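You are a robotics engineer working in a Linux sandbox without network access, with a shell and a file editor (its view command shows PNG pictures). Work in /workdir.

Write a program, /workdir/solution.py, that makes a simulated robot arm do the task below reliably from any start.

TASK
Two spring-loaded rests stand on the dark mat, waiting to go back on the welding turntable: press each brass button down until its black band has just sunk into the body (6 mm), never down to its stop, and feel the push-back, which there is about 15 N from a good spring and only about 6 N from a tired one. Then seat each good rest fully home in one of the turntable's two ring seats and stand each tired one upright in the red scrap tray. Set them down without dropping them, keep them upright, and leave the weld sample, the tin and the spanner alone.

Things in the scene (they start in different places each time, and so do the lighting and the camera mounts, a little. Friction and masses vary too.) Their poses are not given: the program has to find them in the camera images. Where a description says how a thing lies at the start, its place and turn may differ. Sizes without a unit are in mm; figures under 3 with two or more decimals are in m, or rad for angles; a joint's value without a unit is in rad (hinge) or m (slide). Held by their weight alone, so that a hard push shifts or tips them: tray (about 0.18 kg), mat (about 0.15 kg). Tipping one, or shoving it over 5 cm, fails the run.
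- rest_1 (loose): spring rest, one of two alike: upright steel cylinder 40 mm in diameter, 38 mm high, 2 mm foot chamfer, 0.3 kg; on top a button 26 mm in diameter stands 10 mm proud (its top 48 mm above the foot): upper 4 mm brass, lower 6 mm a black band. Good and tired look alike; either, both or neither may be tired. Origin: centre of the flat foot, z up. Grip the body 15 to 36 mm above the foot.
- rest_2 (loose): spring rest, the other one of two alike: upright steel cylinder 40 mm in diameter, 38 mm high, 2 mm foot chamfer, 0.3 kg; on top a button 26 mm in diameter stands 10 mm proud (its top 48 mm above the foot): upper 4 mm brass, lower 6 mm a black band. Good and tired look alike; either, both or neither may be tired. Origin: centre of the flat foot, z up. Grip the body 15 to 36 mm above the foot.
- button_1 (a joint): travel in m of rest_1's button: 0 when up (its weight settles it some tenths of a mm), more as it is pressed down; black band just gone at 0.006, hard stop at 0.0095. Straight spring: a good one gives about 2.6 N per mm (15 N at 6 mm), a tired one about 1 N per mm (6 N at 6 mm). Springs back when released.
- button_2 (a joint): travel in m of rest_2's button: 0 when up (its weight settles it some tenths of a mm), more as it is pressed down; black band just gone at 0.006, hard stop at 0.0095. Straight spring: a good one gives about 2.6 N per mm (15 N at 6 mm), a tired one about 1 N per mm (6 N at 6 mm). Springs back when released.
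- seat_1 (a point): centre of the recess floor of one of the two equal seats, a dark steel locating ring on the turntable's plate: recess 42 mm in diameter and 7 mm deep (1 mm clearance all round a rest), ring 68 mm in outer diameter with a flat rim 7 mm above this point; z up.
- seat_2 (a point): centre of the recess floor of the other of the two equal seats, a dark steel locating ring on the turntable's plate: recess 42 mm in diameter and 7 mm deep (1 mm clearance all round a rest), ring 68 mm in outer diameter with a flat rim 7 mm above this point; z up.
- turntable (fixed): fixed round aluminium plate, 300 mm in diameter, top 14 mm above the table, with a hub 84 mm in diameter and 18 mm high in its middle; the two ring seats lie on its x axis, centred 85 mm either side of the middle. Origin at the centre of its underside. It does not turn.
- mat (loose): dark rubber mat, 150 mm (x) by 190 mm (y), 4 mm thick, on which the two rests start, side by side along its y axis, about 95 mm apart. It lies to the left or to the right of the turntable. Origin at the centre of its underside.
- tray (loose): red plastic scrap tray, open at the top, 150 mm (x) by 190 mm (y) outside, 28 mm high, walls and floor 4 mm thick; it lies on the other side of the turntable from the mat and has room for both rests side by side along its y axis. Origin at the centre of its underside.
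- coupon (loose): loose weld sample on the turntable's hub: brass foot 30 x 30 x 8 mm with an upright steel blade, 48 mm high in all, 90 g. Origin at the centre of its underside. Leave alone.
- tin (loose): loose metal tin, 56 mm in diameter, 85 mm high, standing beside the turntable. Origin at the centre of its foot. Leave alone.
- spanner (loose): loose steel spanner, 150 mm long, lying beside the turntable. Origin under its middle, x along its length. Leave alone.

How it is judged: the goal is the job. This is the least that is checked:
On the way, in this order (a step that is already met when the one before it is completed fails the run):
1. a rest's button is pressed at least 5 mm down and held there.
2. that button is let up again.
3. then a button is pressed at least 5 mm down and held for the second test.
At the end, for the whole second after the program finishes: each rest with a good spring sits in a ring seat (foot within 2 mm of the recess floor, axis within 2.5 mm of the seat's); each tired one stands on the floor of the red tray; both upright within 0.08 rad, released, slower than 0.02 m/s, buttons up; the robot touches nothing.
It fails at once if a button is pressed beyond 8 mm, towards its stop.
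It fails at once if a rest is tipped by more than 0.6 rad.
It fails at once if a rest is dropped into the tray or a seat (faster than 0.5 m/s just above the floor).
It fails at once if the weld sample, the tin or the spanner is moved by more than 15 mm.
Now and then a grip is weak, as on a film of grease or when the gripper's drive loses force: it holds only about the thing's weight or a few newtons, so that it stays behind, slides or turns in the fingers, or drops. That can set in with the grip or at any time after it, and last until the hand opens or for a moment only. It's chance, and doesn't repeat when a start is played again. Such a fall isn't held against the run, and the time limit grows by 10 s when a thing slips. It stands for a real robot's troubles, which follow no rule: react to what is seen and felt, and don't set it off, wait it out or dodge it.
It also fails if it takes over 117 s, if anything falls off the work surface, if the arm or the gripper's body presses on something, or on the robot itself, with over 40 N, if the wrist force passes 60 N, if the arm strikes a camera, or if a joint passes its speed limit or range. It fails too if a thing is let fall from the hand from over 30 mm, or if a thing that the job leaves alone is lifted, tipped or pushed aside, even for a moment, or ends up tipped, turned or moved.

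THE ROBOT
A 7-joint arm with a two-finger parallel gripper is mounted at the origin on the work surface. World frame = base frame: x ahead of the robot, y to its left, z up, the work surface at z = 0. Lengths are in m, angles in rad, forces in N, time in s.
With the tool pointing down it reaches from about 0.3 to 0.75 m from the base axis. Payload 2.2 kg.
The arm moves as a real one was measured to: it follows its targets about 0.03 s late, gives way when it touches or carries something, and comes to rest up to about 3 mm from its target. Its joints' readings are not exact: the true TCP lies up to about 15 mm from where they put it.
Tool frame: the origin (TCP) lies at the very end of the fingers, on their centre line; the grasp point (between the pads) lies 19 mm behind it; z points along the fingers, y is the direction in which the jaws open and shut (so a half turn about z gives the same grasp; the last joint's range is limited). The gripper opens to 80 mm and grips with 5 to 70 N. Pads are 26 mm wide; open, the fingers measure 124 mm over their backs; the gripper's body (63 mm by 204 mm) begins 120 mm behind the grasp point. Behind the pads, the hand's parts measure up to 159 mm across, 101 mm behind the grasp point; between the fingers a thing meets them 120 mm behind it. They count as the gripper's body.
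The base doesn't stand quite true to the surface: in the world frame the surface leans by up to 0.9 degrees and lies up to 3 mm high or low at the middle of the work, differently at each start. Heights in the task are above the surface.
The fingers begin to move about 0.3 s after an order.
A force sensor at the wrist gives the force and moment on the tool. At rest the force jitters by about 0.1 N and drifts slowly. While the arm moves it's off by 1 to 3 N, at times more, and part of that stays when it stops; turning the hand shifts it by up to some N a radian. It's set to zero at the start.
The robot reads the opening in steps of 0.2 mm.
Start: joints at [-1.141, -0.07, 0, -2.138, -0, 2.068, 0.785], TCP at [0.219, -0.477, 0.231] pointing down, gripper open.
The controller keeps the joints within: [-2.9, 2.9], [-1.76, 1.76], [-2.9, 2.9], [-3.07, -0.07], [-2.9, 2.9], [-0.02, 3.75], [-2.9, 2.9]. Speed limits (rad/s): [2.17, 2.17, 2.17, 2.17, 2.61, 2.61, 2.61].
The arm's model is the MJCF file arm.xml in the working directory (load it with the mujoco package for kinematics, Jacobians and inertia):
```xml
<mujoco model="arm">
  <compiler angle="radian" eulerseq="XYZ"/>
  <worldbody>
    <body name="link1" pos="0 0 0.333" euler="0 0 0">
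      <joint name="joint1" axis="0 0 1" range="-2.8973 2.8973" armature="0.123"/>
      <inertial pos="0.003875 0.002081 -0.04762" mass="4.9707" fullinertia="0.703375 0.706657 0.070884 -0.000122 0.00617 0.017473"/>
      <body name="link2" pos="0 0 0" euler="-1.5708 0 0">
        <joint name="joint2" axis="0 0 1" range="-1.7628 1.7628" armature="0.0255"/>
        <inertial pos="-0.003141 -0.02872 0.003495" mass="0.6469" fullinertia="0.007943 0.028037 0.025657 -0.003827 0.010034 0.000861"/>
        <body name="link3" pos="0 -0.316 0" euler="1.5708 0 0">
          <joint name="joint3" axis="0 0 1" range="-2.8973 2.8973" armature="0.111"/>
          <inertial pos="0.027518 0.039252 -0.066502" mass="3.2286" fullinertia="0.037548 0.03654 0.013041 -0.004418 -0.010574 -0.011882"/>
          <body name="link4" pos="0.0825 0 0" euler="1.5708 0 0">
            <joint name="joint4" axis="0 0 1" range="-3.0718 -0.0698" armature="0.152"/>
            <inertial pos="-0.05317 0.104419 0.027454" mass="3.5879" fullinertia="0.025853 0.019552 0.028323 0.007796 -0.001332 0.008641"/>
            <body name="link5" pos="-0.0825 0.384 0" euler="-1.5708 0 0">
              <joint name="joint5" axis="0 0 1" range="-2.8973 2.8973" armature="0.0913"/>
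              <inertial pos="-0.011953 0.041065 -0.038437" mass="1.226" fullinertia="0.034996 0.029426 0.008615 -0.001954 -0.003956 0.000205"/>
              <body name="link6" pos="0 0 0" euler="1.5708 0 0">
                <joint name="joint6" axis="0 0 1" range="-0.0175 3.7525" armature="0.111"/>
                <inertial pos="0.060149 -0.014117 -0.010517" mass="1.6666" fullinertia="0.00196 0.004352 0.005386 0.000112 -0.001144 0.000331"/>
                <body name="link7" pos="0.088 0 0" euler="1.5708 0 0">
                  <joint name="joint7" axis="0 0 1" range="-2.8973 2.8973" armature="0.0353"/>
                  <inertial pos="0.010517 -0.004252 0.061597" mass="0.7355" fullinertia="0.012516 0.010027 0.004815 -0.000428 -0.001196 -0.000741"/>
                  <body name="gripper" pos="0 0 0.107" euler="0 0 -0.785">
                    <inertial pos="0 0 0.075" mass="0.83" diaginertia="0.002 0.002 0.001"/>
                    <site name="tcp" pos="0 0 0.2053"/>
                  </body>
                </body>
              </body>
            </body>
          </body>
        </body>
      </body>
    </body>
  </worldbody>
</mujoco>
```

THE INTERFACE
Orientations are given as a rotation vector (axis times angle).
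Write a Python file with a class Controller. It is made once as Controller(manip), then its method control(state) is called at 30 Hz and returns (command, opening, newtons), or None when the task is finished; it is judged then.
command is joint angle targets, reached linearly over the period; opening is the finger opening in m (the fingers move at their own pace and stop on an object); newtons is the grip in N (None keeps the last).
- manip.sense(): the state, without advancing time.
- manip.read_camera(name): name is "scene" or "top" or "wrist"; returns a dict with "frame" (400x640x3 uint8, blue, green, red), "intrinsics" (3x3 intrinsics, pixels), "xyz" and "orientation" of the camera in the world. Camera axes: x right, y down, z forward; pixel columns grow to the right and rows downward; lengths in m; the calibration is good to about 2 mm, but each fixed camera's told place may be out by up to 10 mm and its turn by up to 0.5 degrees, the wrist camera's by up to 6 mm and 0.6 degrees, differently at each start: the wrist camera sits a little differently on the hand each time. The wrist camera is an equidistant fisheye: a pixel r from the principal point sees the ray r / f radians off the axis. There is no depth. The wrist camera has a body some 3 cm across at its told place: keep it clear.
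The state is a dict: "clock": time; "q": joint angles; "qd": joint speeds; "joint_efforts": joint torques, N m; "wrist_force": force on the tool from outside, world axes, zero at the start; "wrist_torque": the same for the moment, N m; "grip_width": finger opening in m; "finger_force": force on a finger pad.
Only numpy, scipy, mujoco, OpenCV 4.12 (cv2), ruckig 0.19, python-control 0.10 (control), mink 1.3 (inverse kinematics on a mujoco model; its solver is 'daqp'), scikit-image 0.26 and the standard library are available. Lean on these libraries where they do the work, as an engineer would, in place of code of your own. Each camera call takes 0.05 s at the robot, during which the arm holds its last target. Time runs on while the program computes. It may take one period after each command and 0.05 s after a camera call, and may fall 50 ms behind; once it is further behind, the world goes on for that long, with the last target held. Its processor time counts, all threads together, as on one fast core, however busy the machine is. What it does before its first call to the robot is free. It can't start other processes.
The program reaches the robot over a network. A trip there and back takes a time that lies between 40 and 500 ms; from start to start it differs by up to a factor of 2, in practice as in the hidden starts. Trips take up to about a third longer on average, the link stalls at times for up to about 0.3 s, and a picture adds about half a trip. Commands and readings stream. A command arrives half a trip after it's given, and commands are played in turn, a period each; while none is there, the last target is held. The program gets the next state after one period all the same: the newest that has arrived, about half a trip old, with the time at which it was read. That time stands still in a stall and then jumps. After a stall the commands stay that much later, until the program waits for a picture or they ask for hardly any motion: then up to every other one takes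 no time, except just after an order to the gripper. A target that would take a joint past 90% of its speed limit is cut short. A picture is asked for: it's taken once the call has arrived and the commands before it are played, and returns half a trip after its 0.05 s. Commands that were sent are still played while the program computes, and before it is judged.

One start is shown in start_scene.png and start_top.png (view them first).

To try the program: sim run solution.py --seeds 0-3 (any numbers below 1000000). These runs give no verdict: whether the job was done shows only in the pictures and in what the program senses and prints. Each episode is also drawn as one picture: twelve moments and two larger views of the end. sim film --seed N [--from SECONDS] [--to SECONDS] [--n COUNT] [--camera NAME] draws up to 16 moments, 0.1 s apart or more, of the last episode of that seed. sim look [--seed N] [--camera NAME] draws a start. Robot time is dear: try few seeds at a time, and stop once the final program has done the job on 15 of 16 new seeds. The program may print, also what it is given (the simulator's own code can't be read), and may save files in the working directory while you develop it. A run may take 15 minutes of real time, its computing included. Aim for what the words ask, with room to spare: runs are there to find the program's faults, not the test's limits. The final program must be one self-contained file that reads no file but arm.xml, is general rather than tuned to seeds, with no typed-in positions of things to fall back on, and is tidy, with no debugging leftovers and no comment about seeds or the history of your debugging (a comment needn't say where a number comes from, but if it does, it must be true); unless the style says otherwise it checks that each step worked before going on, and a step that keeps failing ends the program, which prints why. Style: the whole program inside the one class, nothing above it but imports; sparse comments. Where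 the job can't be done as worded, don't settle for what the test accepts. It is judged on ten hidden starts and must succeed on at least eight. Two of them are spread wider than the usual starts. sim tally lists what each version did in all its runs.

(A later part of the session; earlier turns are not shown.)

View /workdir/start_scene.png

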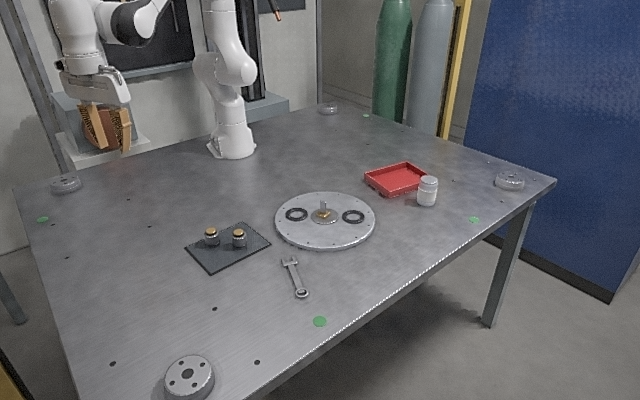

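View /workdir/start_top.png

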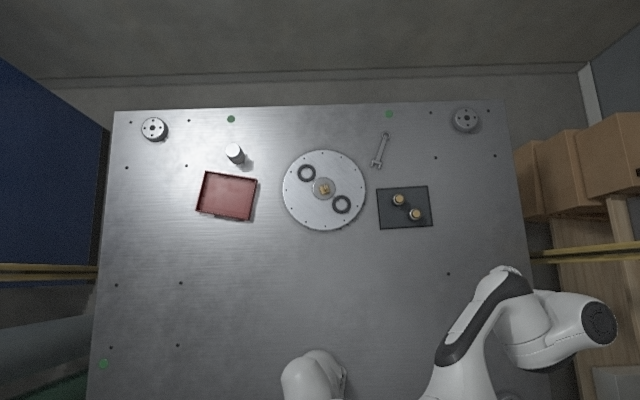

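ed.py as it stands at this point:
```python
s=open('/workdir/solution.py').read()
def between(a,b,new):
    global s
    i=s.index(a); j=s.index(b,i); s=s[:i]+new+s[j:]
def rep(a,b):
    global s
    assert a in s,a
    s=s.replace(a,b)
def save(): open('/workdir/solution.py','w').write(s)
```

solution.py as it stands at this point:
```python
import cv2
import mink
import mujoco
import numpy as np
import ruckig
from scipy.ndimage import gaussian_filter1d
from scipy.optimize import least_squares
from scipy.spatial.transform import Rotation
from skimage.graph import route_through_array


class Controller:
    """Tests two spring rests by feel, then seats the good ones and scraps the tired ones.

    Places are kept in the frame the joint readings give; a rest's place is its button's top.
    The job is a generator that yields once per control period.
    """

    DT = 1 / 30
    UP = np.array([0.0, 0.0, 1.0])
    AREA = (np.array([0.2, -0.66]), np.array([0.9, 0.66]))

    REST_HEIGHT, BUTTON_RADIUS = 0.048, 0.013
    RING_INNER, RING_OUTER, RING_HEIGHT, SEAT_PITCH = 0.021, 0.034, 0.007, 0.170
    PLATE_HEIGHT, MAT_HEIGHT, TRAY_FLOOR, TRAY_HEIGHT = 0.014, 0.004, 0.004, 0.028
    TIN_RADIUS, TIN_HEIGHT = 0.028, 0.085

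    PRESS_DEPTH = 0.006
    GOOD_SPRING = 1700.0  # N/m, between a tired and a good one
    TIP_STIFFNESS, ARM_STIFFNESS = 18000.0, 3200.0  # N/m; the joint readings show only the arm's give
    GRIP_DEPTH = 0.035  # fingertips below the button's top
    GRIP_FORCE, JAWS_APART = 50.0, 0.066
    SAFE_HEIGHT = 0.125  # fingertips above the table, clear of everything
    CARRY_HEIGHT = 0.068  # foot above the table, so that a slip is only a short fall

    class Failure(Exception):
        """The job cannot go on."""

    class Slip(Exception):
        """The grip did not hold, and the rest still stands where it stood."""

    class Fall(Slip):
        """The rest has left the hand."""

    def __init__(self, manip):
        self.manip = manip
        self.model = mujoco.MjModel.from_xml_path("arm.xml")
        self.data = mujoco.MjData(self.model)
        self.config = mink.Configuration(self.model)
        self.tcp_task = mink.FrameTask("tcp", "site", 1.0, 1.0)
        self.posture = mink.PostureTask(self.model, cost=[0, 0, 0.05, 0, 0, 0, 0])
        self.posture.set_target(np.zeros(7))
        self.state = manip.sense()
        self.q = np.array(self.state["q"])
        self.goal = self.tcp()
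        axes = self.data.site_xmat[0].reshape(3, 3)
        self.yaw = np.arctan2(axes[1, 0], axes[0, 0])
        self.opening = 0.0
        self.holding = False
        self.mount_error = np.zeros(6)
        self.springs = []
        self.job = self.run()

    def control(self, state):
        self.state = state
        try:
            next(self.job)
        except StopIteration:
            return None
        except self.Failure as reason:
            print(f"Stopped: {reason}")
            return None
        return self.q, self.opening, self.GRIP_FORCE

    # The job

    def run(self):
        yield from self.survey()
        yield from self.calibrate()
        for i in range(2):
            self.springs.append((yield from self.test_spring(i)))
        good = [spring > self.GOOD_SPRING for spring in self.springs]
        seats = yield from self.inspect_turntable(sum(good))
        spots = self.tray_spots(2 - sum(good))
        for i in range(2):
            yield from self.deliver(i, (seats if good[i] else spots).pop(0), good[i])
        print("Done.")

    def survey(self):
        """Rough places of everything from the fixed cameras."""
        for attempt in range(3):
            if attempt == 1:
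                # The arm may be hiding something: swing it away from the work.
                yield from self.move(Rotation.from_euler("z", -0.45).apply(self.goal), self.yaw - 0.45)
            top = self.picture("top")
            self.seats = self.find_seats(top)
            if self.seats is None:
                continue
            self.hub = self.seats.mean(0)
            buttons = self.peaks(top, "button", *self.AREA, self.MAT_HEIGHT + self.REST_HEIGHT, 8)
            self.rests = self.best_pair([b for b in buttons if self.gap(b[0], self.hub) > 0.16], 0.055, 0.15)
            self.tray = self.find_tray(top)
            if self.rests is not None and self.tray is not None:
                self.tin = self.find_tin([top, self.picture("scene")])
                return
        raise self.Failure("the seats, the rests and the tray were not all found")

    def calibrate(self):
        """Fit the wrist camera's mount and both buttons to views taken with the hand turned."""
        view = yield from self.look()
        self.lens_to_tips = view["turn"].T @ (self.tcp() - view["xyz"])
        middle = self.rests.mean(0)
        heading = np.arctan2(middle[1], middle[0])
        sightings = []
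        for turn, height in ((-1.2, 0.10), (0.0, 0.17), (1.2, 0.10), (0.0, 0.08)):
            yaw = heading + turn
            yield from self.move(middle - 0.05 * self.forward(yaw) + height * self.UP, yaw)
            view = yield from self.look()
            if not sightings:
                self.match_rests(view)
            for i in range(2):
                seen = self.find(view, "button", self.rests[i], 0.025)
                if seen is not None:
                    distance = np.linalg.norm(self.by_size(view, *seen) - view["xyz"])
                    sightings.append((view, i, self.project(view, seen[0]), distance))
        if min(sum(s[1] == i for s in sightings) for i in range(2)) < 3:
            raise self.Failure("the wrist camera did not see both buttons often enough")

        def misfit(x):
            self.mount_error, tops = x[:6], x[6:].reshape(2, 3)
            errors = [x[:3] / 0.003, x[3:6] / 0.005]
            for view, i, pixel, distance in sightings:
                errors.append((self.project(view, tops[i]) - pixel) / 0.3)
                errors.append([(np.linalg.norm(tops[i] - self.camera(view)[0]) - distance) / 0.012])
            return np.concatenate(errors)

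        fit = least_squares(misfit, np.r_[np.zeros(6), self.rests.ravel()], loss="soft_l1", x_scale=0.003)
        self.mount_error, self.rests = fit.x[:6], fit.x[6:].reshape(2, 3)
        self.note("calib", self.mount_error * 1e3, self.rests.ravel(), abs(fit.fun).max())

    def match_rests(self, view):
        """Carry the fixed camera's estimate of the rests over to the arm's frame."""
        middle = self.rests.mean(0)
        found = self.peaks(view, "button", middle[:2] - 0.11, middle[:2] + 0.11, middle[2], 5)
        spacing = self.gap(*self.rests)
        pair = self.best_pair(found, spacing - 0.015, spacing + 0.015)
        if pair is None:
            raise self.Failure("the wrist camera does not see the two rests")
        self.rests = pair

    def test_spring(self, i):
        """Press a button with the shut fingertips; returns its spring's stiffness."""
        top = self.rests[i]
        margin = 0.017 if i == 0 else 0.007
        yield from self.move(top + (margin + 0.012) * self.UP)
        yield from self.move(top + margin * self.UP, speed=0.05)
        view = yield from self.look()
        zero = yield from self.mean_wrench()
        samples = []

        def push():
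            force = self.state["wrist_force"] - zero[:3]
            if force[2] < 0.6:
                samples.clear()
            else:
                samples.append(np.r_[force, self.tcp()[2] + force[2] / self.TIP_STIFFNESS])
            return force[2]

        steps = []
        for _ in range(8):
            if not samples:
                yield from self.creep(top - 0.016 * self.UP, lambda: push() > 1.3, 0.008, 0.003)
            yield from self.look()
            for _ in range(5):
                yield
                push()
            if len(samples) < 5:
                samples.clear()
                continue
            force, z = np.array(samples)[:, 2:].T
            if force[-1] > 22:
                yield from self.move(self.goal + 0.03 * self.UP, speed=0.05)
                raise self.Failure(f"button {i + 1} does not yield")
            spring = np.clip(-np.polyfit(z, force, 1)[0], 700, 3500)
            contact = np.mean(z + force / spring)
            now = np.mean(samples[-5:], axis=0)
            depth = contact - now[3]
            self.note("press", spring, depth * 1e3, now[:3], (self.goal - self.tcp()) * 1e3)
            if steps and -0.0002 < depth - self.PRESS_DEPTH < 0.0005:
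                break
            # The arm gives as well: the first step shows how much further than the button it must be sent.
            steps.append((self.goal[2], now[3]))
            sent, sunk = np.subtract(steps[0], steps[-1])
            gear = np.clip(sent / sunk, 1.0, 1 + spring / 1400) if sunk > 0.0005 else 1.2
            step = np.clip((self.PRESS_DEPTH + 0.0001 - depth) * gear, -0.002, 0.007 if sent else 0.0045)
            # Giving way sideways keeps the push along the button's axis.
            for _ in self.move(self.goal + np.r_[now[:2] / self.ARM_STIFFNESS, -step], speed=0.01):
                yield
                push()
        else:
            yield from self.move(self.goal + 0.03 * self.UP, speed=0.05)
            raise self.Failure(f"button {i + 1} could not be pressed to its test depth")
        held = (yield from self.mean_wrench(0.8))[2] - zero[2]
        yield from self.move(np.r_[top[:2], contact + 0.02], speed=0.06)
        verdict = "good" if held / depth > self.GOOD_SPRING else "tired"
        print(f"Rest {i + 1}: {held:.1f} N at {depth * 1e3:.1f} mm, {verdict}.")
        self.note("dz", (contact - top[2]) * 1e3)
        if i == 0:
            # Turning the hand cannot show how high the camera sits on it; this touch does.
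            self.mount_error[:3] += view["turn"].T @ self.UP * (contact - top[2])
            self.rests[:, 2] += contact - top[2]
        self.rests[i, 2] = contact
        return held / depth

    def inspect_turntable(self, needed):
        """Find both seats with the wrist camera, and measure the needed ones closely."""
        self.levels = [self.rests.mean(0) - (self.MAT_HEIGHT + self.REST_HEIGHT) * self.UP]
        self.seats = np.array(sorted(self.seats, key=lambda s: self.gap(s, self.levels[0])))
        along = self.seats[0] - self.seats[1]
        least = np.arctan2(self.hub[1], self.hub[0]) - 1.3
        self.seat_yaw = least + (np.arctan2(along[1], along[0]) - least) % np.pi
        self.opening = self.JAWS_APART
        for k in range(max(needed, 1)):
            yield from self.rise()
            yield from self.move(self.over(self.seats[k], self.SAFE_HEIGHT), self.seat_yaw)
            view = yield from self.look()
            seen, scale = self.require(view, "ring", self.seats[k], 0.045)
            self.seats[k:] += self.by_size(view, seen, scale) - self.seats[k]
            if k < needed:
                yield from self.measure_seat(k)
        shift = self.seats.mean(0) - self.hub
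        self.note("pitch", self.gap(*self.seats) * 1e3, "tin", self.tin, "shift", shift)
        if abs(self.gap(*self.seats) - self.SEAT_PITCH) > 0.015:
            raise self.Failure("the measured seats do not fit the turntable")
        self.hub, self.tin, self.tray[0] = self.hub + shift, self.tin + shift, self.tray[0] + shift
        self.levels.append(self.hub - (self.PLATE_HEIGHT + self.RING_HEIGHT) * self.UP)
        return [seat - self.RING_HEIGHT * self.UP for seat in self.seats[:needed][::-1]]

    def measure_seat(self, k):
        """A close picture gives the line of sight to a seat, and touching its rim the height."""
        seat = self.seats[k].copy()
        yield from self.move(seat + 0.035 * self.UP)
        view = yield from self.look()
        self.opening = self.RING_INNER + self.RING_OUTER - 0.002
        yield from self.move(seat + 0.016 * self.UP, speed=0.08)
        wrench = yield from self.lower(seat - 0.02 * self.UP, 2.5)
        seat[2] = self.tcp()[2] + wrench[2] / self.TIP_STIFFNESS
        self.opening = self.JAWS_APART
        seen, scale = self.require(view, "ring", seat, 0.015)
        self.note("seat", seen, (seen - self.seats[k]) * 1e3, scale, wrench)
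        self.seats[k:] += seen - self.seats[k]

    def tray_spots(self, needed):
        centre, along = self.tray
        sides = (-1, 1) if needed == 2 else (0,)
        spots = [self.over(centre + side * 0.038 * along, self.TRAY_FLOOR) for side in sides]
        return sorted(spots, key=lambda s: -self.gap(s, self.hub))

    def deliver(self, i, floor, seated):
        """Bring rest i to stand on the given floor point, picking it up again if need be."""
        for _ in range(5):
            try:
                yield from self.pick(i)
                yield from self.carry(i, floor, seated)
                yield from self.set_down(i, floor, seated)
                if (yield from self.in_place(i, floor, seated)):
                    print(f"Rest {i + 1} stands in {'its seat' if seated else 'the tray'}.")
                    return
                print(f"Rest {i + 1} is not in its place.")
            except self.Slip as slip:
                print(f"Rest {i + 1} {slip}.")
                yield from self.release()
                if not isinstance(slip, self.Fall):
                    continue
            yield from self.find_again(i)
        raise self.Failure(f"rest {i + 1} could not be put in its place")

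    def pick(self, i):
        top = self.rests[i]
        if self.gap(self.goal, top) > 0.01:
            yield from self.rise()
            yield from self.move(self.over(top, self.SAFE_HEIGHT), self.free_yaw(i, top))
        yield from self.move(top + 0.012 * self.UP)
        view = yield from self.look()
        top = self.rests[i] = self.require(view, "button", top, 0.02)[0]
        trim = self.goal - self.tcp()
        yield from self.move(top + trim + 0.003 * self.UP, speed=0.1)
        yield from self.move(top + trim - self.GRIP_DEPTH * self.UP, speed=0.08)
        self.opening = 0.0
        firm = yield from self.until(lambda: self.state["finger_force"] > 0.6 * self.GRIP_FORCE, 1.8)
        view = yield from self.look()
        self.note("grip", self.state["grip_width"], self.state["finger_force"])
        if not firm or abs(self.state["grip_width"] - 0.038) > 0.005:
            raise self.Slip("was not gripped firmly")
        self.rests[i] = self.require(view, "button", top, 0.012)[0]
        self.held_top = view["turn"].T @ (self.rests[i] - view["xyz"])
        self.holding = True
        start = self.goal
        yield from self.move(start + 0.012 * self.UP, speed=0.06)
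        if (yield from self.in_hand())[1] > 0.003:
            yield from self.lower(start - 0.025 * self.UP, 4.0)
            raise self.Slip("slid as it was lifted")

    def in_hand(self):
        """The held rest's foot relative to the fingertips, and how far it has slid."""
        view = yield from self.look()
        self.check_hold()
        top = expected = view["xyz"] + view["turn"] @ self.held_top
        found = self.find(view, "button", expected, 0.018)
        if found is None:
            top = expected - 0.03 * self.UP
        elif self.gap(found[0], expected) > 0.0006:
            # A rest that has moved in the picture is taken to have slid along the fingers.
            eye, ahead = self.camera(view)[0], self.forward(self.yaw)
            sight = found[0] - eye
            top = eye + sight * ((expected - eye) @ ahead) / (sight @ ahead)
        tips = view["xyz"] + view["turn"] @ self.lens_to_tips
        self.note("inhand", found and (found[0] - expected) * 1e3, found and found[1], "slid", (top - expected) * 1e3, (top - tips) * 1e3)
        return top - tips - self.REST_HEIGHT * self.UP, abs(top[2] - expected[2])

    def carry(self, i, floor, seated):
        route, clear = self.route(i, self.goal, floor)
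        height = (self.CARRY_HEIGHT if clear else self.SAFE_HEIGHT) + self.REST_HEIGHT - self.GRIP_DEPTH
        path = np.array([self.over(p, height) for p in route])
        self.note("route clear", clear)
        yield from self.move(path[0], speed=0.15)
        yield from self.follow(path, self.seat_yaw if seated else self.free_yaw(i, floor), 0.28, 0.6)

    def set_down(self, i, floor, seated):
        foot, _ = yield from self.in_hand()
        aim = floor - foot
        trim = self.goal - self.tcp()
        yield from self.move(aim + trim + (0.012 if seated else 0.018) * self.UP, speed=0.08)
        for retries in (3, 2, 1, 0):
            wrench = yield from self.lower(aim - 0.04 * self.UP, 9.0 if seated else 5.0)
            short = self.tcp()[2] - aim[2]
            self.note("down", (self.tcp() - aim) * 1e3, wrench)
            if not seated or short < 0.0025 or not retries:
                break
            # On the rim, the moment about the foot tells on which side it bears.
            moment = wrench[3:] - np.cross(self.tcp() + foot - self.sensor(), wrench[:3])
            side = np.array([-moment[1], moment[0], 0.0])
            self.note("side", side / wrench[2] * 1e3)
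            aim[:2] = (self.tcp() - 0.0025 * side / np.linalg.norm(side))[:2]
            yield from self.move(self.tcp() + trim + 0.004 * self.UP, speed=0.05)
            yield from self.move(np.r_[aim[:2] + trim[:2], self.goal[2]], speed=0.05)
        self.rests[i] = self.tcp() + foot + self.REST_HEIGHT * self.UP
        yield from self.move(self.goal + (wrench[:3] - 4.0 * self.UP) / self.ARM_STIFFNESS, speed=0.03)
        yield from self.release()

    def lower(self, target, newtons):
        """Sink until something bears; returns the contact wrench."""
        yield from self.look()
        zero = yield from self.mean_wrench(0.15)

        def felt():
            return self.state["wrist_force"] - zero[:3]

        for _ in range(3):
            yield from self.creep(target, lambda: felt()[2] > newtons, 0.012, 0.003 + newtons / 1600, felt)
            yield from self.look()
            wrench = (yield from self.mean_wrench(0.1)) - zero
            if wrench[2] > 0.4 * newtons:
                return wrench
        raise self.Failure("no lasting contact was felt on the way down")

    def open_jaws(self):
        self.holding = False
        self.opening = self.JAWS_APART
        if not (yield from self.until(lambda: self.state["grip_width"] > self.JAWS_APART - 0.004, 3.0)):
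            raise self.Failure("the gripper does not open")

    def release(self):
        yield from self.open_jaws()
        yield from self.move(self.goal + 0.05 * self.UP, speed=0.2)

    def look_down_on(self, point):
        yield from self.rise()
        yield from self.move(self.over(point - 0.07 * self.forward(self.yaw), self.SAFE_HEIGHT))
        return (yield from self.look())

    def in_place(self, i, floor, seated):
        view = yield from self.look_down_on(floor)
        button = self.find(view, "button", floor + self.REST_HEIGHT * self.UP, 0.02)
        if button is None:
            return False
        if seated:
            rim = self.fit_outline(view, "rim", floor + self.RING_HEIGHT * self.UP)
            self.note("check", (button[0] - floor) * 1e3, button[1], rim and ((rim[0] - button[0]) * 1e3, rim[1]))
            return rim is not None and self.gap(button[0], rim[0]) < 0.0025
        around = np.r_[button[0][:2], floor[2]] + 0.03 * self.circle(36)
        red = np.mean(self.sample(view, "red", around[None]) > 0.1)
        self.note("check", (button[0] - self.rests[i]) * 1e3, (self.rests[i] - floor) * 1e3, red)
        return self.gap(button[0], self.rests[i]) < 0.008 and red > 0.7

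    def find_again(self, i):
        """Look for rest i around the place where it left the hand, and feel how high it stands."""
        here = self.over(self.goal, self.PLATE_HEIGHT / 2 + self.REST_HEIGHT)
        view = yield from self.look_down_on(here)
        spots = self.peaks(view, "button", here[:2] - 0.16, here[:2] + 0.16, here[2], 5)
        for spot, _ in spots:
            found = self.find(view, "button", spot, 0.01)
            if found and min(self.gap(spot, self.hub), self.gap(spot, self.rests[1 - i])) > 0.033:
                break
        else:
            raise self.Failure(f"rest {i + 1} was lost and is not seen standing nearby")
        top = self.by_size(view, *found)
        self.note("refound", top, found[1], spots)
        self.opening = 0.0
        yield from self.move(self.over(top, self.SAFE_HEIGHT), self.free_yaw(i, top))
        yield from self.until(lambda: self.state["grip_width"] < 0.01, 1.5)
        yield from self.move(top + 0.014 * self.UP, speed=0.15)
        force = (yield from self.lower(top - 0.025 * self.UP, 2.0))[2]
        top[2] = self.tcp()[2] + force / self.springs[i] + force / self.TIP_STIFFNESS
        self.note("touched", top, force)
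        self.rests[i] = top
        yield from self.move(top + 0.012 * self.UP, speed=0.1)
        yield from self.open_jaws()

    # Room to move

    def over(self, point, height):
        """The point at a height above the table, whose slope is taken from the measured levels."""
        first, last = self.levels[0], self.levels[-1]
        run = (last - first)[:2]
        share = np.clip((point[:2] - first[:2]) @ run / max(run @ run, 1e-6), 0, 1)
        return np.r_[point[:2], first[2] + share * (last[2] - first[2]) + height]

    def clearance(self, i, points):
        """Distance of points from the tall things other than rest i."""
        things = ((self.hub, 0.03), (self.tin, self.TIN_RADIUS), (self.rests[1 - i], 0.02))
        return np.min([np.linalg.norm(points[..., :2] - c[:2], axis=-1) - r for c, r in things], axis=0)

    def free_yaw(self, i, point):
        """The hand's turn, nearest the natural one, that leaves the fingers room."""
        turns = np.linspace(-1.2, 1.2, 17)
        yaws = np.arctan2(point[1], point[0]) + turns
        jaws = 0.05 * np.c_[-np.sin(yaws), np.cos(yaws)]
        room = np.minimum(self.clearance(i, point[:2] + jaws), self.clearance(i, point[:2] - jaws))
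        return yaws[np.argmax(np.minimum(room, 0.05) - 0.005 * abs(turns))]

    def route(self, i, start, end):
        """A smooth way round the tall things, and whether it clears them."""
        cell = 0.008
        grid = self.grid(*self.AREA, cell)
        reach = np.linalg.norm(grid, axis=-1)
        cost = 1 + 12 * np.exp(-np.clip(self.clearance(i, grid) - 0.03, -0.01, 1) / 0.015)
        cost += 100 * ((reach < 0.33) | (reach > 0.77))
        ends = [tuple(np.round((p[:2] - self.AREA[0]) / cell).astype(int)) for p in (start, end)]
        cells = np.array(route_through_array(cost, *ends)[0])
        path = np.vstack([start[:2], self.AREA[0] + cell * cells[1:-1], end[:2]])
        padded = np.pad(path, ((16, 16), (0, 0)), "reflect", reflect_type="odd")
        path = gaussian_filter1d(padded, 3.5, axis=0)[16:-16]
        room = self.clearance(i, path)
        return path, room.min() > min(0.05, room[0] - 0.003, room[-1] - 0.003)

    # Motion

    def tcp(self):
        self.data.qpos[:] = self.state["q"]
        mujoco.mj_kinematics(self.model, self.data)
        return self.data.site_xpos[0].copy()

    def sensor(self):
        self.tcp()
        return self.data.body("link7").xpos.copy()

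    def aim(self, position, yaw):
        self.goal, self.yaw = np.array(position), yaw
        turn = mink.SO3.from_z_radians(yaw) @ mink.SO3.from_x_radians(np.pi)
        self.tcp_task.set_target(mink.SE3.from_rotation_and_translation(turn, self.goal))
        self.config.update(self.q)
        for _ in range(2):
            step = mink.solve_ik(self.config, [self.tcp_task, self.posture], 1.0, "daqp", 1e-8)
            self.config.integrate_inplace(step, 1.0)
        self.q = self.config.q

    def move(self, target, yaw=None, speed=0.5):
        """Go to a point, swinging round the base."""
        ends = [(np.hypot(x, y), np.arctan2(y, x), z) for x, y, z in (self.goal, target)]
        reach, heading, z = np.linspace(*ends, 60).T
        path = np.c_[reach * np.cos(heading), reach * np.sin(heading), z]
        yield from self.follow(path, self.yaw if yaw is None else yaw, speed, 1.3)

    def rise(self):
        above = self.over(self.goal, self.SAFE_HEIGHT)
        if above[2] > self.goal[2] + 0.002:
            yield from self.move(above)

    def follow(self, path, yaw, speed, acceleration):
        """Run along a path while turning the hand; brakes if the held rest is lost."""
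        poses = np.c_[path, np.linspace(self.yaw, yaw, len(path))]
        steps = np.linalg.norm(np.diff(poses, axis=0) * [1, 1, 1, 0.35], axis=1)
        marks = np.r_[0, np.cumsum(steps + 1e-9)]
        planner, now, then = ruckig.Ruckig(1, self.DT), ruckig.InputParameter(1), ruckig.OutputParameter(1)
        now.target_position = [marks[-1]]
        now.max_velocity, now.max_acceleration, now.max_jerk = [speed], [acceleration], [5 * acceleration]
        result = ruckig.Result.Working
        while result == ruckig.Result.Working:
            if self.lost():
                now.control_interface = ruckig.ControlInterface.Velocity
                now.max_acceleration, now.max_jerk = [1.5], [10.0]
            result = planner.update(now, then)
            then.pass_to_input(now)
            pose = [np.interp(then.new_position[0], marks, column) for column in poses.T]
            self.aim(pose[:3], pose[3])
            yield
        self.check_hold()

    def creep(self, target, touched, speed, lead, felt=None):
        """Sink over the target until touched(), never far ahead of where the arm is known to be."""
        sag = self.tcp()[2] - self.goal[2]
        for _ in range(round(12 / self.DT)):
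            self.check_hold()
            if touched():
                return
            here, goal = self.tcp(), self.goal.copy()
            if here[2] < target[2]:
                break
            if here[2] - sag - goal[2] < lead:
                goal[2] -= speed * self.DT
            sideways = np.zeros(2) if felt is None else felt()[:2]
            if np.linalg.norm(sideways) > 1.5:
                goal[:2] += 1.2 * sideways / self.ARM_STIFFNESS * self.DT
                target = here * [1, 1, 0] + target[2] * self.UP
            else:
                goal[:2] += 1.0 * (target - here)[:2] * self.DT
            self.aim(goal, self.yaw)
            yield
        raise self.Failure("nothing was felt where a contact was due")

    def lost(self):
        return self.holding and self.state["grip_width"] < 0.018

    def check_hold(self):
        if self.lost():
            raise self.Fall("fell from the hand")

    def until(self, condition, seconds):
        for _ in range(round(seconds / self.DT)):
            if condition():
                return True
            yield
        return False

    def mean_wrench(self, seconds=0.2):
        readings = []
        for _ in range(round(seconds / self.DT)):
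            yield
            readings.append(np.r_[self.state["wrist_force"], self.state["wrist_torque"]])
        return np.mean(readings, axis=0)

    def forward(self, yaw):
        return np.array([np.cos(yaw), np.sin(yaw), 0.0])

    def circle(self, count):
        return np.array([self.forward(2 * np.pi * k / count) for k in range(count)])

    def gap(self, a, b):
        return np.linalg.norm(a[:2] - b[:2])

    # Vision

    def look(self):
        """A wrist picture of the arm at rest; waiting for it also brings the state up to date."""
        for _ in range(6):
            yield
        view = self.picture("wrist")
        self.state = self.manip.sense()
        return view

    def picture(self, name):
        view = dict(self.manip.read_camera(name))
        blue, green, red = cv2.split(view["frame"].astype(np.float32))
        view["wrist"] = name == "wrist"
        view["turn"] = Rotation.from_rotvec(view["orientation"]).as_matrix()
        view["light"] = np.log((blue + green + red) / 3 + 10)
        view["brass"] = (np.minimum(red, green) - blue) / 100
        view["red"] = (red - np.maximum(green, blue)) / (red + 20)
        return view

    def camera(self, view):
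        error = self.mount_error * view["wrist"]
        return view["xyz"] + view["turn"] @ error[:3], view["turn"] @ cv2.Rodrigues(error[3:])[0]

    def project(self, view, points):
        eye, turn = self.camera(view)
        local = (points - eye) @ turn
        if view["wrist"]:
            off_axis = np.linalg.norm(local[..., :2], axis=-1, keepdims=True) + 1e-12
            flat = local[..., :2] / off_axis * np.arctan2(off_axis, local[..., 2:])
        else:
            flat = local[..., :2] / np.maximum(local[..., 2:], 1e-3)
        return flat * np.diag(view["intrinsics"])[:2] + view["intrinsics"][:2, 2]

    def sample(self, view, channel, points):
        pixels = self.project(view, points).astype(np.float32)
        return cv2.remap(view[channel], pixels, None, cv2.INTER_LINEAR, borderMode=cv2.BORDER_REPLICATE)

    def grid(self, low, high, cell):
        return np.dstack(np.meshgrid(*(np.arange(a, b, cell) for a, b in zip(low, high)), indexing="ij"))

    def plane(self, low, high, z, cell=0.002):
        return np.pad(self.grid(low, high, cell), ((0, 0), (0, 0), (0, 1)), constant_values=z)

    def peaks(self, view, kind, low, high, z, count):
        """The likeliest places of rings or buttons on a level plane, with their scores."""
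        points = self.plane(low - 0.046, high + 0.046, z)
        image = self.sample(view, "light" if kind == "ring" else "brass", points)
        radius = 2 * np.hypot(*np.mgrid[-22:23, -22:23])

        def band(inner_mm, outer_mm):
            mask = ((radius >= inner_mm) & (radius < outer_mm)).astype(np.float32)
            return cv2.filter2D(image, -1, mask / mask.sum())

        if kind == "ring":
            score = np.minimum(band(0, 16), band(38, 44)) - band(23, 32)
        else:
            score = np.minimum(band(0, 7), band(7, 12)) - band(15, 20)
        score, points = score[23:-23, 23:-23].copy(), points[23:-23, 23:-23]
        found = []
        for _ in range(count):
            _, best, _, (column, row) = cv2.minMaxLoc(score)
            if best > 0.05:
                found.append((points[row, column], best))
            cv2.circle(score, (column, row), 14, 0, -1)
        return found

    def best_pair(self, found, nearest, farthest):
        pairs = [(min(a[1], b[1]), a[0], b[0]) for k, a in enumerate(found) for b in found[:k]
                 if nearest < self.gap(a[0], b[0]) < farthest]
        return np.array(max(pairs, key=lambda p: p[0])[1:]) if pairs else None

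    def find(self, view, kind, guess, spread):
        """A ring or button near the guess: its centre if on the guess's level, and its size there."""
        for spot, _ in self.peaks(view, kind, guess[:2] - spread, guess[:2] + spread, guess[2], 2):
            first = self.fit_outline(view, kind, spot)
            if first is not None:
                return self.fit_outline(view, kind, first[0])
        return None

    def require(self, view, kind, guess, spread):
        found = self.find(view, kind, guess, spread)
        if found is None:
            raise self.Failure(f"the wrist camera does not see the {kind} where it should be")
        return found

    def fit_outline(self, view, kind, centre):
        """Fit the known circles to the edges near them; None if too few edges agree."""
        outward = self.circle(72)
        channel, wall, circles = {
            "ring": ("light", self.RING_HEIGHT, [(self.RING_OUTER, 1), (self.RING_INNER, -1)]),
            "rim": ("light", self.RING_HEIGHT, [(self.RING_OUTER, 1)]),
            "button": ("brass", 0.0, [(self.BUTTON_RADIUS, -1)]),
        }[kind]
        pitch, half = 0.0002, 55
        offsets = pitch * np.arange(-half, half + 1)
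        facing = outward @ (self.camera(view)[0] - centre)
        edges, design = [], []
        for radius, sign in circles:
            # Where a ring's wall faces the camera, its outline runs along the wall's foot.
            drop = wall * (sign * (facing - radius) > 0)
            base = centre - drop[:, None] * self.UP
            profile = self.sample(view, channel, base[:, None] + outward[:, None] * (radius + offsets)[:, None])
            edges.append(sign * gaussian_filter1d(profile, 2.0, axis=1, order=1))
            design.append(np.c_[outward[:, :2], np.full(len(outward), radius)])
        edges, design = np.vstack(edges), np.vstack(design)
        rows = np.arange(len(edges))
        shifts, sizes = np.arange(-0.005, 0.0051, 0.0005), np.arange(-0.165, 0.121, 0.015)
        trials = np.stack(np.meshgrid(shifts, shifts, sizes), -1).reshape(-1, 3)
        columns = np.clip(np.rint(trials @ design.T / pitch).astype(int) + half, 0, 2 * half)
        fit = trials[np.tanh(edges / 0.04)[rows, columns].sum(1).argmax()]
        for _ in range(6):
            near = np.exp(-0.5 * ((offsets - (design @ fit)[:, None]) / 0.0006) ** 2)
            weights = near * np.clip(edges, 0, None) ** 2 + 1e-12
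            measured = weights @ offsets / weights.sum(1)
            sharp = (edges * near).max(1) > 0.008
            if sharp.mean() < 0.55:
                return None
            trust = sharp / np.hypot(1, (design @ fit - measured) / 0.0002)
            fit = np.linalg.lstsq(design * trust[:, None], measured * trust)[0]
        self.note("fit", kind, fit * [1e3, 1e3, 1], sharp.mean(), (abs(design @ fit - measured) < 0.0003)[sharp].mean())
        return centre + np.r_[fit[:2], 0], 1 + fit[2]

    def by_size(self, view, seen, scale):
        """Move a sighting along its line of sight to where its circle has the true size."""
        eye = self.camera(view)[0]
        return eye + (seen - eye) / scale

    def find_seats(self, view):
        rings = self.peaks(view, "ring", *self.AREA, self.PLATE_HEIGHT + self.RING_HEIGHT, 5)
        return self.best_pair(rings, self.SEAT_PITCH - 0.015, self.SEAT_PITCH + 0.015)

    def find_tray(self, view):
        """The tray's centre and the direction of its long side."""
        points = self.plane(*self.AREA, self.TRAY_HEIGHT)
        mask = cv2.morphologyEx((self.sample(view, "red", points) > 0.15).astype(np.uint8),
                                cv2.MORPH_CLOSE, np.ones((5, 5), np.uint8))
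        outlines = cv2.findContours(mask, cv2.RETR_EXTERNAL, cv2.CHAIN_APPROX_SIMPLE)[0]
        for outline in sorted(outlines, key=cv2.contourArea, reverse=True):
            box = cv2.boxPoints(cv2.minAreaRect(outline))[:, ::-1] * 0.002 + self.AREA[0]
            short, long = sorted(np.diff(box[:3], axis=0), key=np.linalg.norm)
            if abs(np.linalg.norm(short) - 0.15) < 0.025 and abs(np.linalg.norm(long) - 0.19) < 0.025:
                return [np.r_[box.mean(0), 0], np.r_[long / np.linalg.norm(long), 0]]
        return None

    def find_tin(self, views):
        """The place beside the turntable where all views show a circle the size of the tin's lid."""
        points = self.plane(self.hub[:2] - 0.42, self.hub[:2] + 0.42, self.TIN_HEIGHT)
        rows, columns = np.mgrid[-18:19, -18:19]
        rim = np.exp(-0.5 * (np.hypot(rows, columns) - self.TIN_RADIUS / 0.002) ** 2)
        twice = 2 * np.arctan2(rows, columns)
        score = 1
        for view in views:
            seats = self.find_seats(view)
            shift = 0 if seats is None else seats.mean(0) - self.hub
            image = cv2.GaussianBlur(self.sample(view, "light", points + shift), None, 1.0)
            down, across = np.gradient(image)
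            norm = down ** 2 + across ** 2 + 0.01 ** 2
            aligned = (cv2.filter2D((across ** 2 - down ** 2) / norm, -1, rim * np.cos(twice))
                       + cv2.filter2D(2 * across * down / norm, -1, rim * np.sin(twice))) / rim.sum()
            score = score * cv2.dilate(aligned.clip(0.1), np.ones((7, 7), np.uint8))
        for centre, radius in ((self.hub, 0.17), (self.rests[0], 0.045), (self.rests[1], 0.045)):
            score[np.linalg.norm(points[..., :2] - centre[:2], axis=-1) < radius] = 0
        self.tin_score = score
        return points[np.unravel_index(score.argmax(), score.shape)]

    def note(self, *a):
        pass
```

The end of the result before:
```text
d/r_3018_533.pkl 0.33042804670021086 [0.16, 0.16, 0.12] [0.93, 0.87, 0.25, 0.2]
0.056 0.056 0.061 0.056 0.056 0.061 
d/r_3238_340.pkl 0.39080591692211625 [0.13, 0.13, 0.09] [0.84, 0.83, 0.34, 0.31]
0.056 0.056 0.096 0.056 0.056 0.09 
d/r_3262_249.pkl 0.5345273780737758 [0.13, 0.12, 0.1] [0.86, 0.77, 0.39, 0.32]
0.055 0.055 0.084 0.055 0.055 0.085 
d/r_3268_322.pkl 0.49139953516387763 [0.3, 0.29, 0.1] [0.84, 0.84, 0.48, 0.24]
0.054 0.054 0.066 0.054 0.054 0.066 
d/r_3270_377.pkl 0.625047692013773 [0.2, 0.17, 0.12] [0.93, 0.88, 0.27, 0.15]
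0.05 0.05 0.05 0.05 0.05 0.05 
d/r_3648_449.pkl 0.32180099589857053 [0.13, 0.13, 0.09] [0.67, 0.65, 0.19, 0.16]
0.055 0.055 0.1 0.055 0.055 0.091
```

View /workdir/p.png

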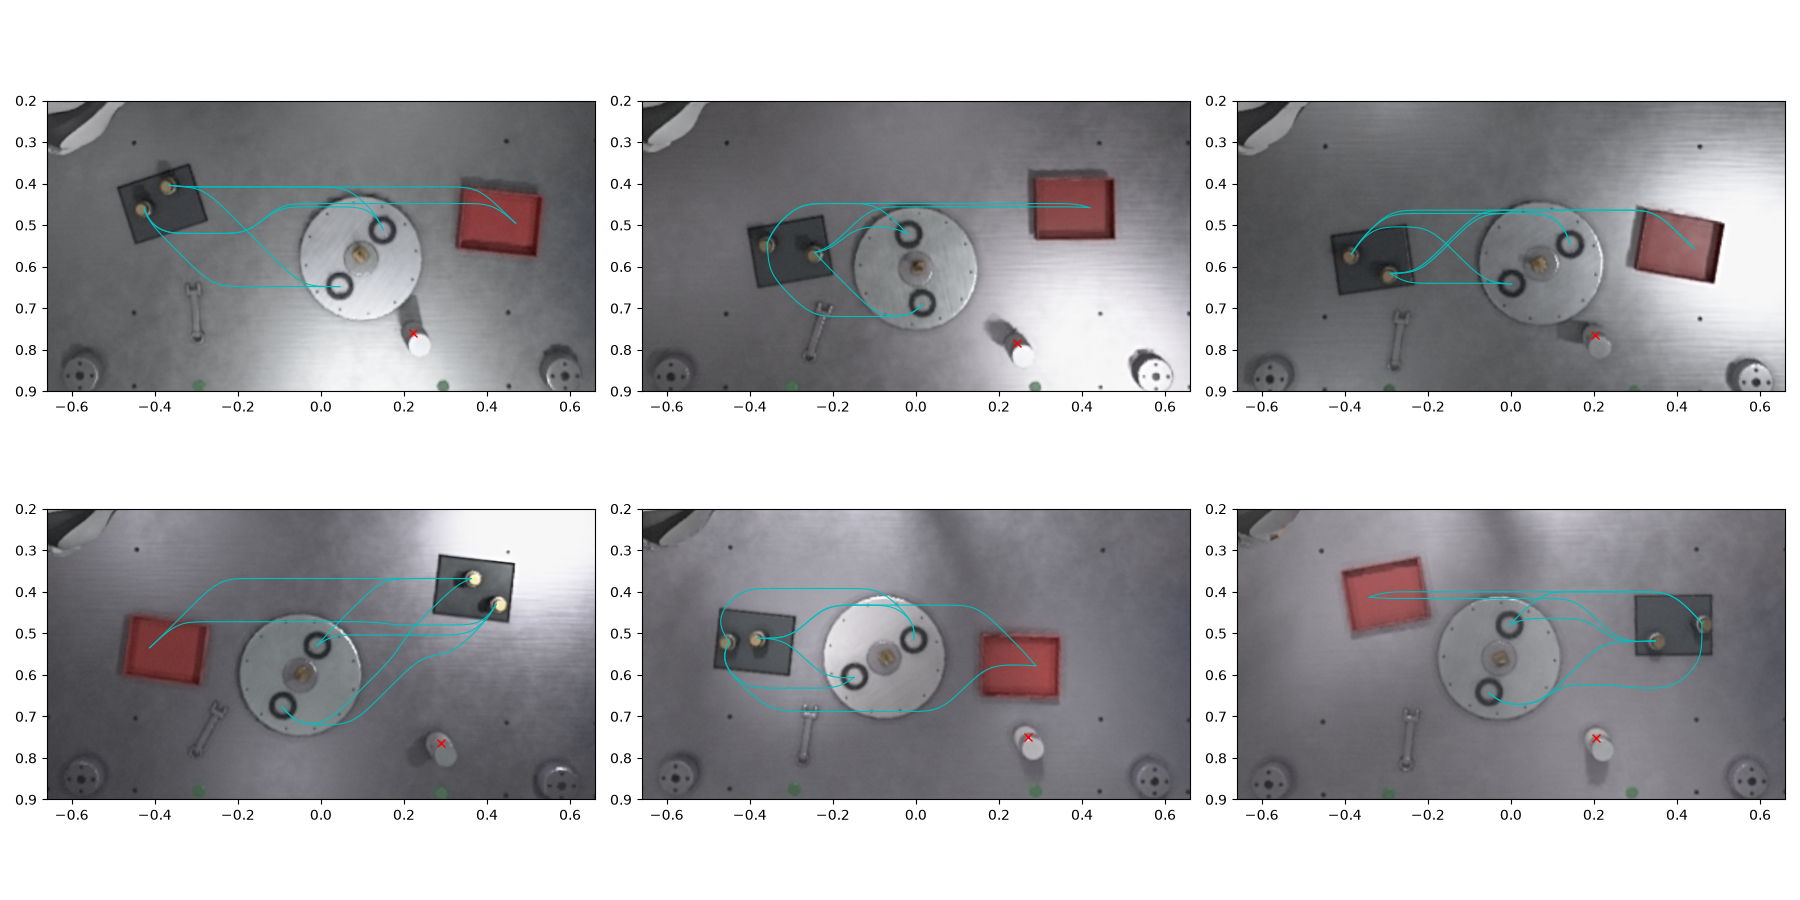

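```bash
cd /workdir; python - <<'E'
from ed import *
rep("if best > 0.05:","if best > 0.03:")
rep("        self.rests = pair\n","        self.rests = np.array(sorted(pair, key=lambda top: self.gap(top, self.hub)))\n")
rep("        cost += 100 * ((reach","        cost += 1.5 * np.exp(-((np.linalg.norm(grid - self.hub[:2], axis=-1) - self.PLATE_RADIUS) / 0.025) ** 2)\n        cost += 100 * ((reach")
rep("    TIN_RADIUS, TIN_HEIGHT = 0.028, 0.085","    PLATE_RADIUS, TIN_RADIUS, TIN_HEIGHT = 0.15, 0.028, 0.085")
rep("A smooth way round the tall things, and whether it clears them.","A smooth way round the tall things that shuns the plate's edge, and whether it clears them.")
save()
E
cat > fA.py <<'E'
_D=Controller
class Controller(_D):
    def set_down(s,i,floor,seated):
        yield from super().set_down(i,floor+np.array([[.0045,0,0],[-.003,-.0045,0]][i]),seated)
E
cat > fB.py <<'E'
_D=Controller
class Controller(_D):
    n=0; k=None
    def carry(s,i,floor,seated):
        s.n+=1
        if s.n==1: s.k=0
        if s.n==3:
            yield from s.move(s.goal-.0105*s.UP,speed=.05); yield from s.look(); s.opening=.05; yield from s.until(lambda:False,1)
            yield from s.move(s.goal+.012*s.UP,speed=.05); s.opening=0; yield from s.until(lambda:False,1)
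        yield from super().carry(i,floor,seated)
    def control(s,st):
        r=super().control(st)
        if s.k is not None and r:
            s.k+=1
            if 48<s.k<56: return r[0],.046,r[2]
        return r
E
cat solution.py devtail.py fA.py > devA.py; cat solution.py devtail.py fB.py > devB.py; sim run devA.py --seeds 2; sim run devB.py --seeds 4
```

```text
seed 2: ran (79.67 s, 0.4 s of it while the program computed)
  peaks (forces smoothed over 0.04 s; joint_speed as a share of its limit): {'wrist_N': 14.96, 'joint_speed': 0.61}
  printed:
    9.4 P6 calib [ 1.295 -6.112 -0.879 -2.111 -9.359 -0.994] [ 0.601 -0.301  0.04   0.553 -0.393  0.039] 2.037
    14.1 P8 press 2104.400 1.467 [-0.715  0.357  3.086] [ 0.305 -1.264 -1.584]
    15.3 P9 press 2289.471 3.239 [-1.604  1.088  7.435] [ 0.04  -1.137 -3.995]
    16.8 P10 press 2362.222 5.985 [-2.584  1.562 14.203] [-0.358 -0.775 -7.712]
    Rest 1: 14.2 N at 6.0 mm, good.
    18.4 P10 dz 4.081
    22.3 P12 press 2319.314 1.468 [-0.438  0.43   3.408] [ 0.644 -1.015 -1.475]
    23.5 P13 press 2326.439 3.331 [-1.322  1.105  7.798] [ 0.483 -0.843 -3.874]
    25.0 P14 press 2366.845 5.962 [-2.252  1.875 14.119] [ 0.065 -0.501 -7.571]
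    Rest 2: 14.1 N at 6.0 mm, good.
    26.6 P14 dz -0.013
    33.7 P18 seat [ 0.629 -0.008  0.016] [-0.353  0.533  1.879] 0.991 [-1.558 -0.044  6.254  0.015  0.463  0.   ]
    40.8 P22 seat [0.536 0.134 0.018] [-0.091  2.644 -2.105] 0.998 [-1.77  -0.38   7.298 -0.115  0.601  0.006]
    40.8 P22 pitch 169.485 tin [0.764 0.202 0.085] shift [-0.011 -0.009 -0.004]
    46.9 P24 grip 0.037 50.000
    47.8 P25 inhand [-0.    -0.013  0.   ] 0.989 slid [0. 0. 0.] [-0.453  0.968 35.097]
    47.8 P25 route clear True
    51.4 P26 inhand [ 0.112 -0.124  0.   ] 0.996 slid [0. 0. 0.] [-0.805  0.81  35.095]
    54.5 P28 down [0.661 0.399 6.56 ] [-2.687 -0.474 14.912 -0.11   0.631  0.009]
    54.5 P28 side [16.463  1.767  0.   ]
    58.0 P30 down [-1.848 -0.437 -0.184] [-6.45  -1.271 16.662 -0.299  1.829  0.009]
    61.6 P31 check [ 1.524 -1.556 48.   ] 0.994 (array([ -1.087,   0.244, -41.   ]), np.float64(0.9865497427836112))
    Rest 1 stands in its seat.
    67.1 P33 grip 0.035 48.236
    68.0 P34 inhand [ 0.007 -0.024  0.   ] 1.019 slid [0. 0. 0.] [ 0.098 -0.364 35.206]
    68.0 P34 route clear True
    71.4 P35 inhand [ 0.067 -0.07   0.   ] 0.996 slid [0. 0. 0.] [ 0.003 -0.295 35.207]
    74.7 P37 down [0.376 0.149 2.271] [-0.707  0.086  8.45  -0.039  0.33   0.005]
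    78.2 P38 check [ 0.293 -2.577 48.   ] 1.007 (array([  0.222,   0.74 , -41.   ]), np.float64(0.975748814311999))
    Rest 2 stands in its seat.
    Done.
    file d/r_3262_249.pkl
seed 2 drawn, picture: /workdir/pics/film_13_2.png
1 run
seed 4: ran (102.15 s, 0.42 s of it while the program computed)
  peaks (forces smoothed over 0.04 s; joint_speed as a share of its limit): {'wrist_N': 14.9, 'joint_speed': 0.67}
  printed:
    10.2 P6 calib [ 2.061 -0.686 -0.284  0.051 -3.59  -0.659] [ 0.514 -0.388  0.041  0.521 -0.461  0.041] 0.718
    14.6 P8 press 2297.664 1.423 [-0.705  0.636  3.265] [ 0.068 -1.344 -1.598]
    15.9 P9 press 2315.576 3.290 [-1.547  1.118  7.63 ] [-0.16  -1.111 -3.983]
    17.6 P10 press 2377.385 6.005 [-2.479  1.838 14.31 ] [-0.587 -0.795 -7.606]
    Rest 1: 14.3 N at 6.0 mm, good.
    19.1 P10 dz 10.290
    23.3 P12 press 2257.211 1.478 [-0.527  0.731  3.351] [-0.004 -1.452 -1.608]
    24.6 P13 press 2283.187 3.341 [-1.444  1.404  7.678] [-0.19  -1.214 -3.977]
    26.1 P14 press 2309.810 5.893 [-2.07   1.92  13.668] [-0.545 -0.815 -7.642]
    Rest 2: 13.7 N at 5.9 mm, good.
    27.8 P14 dz 0.352
    35.9 P18 seat [ 0.609 -0.158  0.019] [-0.629  0.774 -0.882] 1.010 [-1.421  0.398  7.528  0.088  0.618 -0.032]
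    43.8 P22 seat [ 0.519 -0.014  0.02 ] [-0.798  0.586 -1.916] 1.015 [-1.757  0.09   8.182 -0.101  0.73  -0.014]
    43.8 P22 pitch 170.030 tin [0.749 0.269 0.085] shift [ 0.003 -0.009 -0.001]
    50.0 P24 grip 0.037 49.986
    51.1 P25 inhand [-0.017 -0.041  0.   ] 1.009 slid [0. 0. 0.] [-0.676  0.03  34.861]
    51.1 P25 route clear True
    Rest 1 fell from the hand.
    57.3 P26 refound [ 0.465 -0.08   0.058] 1.015 [(array([ 0.465, -0.08 ,  0.054]), 0.5301470160484314), (array([ 0.555, -0.076,  0.054]), 0.31272825598716736), (array([0.521, 0.098, 0.054]), 0.07228578627109528), (array([0.421, 0.038, 0.054]), 0.07125435024499893), (array([0.377, 0.034, 0.054]), 0.06721235811710358)]
    62.3 P28 touched [ 0.465 -0.08   0.062] 5.707
    67.4 P30 grip 0.037 49.999
    68.4 P31 inhand [ 0.008 -0.032  0.   ] 0.996 slid [0. 0. 0.] [-1.935 -0.338 35.031]
    68.4 P31 route clear True
    71.5 P32 inhand [ 0.135 -0.358  0.   ] 1.016 slid [0. 0. 0.] [-1.702  1.259 35.022]
    75.6 P34 down [ 0.332  0.135 -0.368] [-3.788  1.195 17.485  0.11   1.275 -0.035]
    79.4 P35 check [ 2.765 -1.497 48.   ] 0.998 (array([ -1.191,   0.443, -41.   ]), np.float64(0.9987112402580484))
    Rest 1 stands in its seat.
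    85.1 P37 grip 0.037 49.992
    86.1 P38 inhand [-0.023 -0.015  0.   ] 1.012 slid [0. 0. 0.] [-1.281  0.305 34.982]
    89.6 P39 route clear True
    92.8 P40 inhand [ 1.691 -4.979  0.   ] 0.942 slid [ -0.188  -0.119 -12.182] [-1.282  0.561 22.801]
    96.8 P42 down [0.075 0.148 0.717] [-2.965  0.707 15.915  0.211  0.968  0.011]
    100.6 P43 check [ 1.772 -1.072 48.   ] 1.002 (array([ -0.493,  -0.133, -41.   ]), np.float64(0.9948480089330132))
    Rest 2 stands in its seat.
    Done.
    file d/r_3270_377.pkl
seed 4 drawn, picture: /workdir/pics/film_14_4.png
1 run
```

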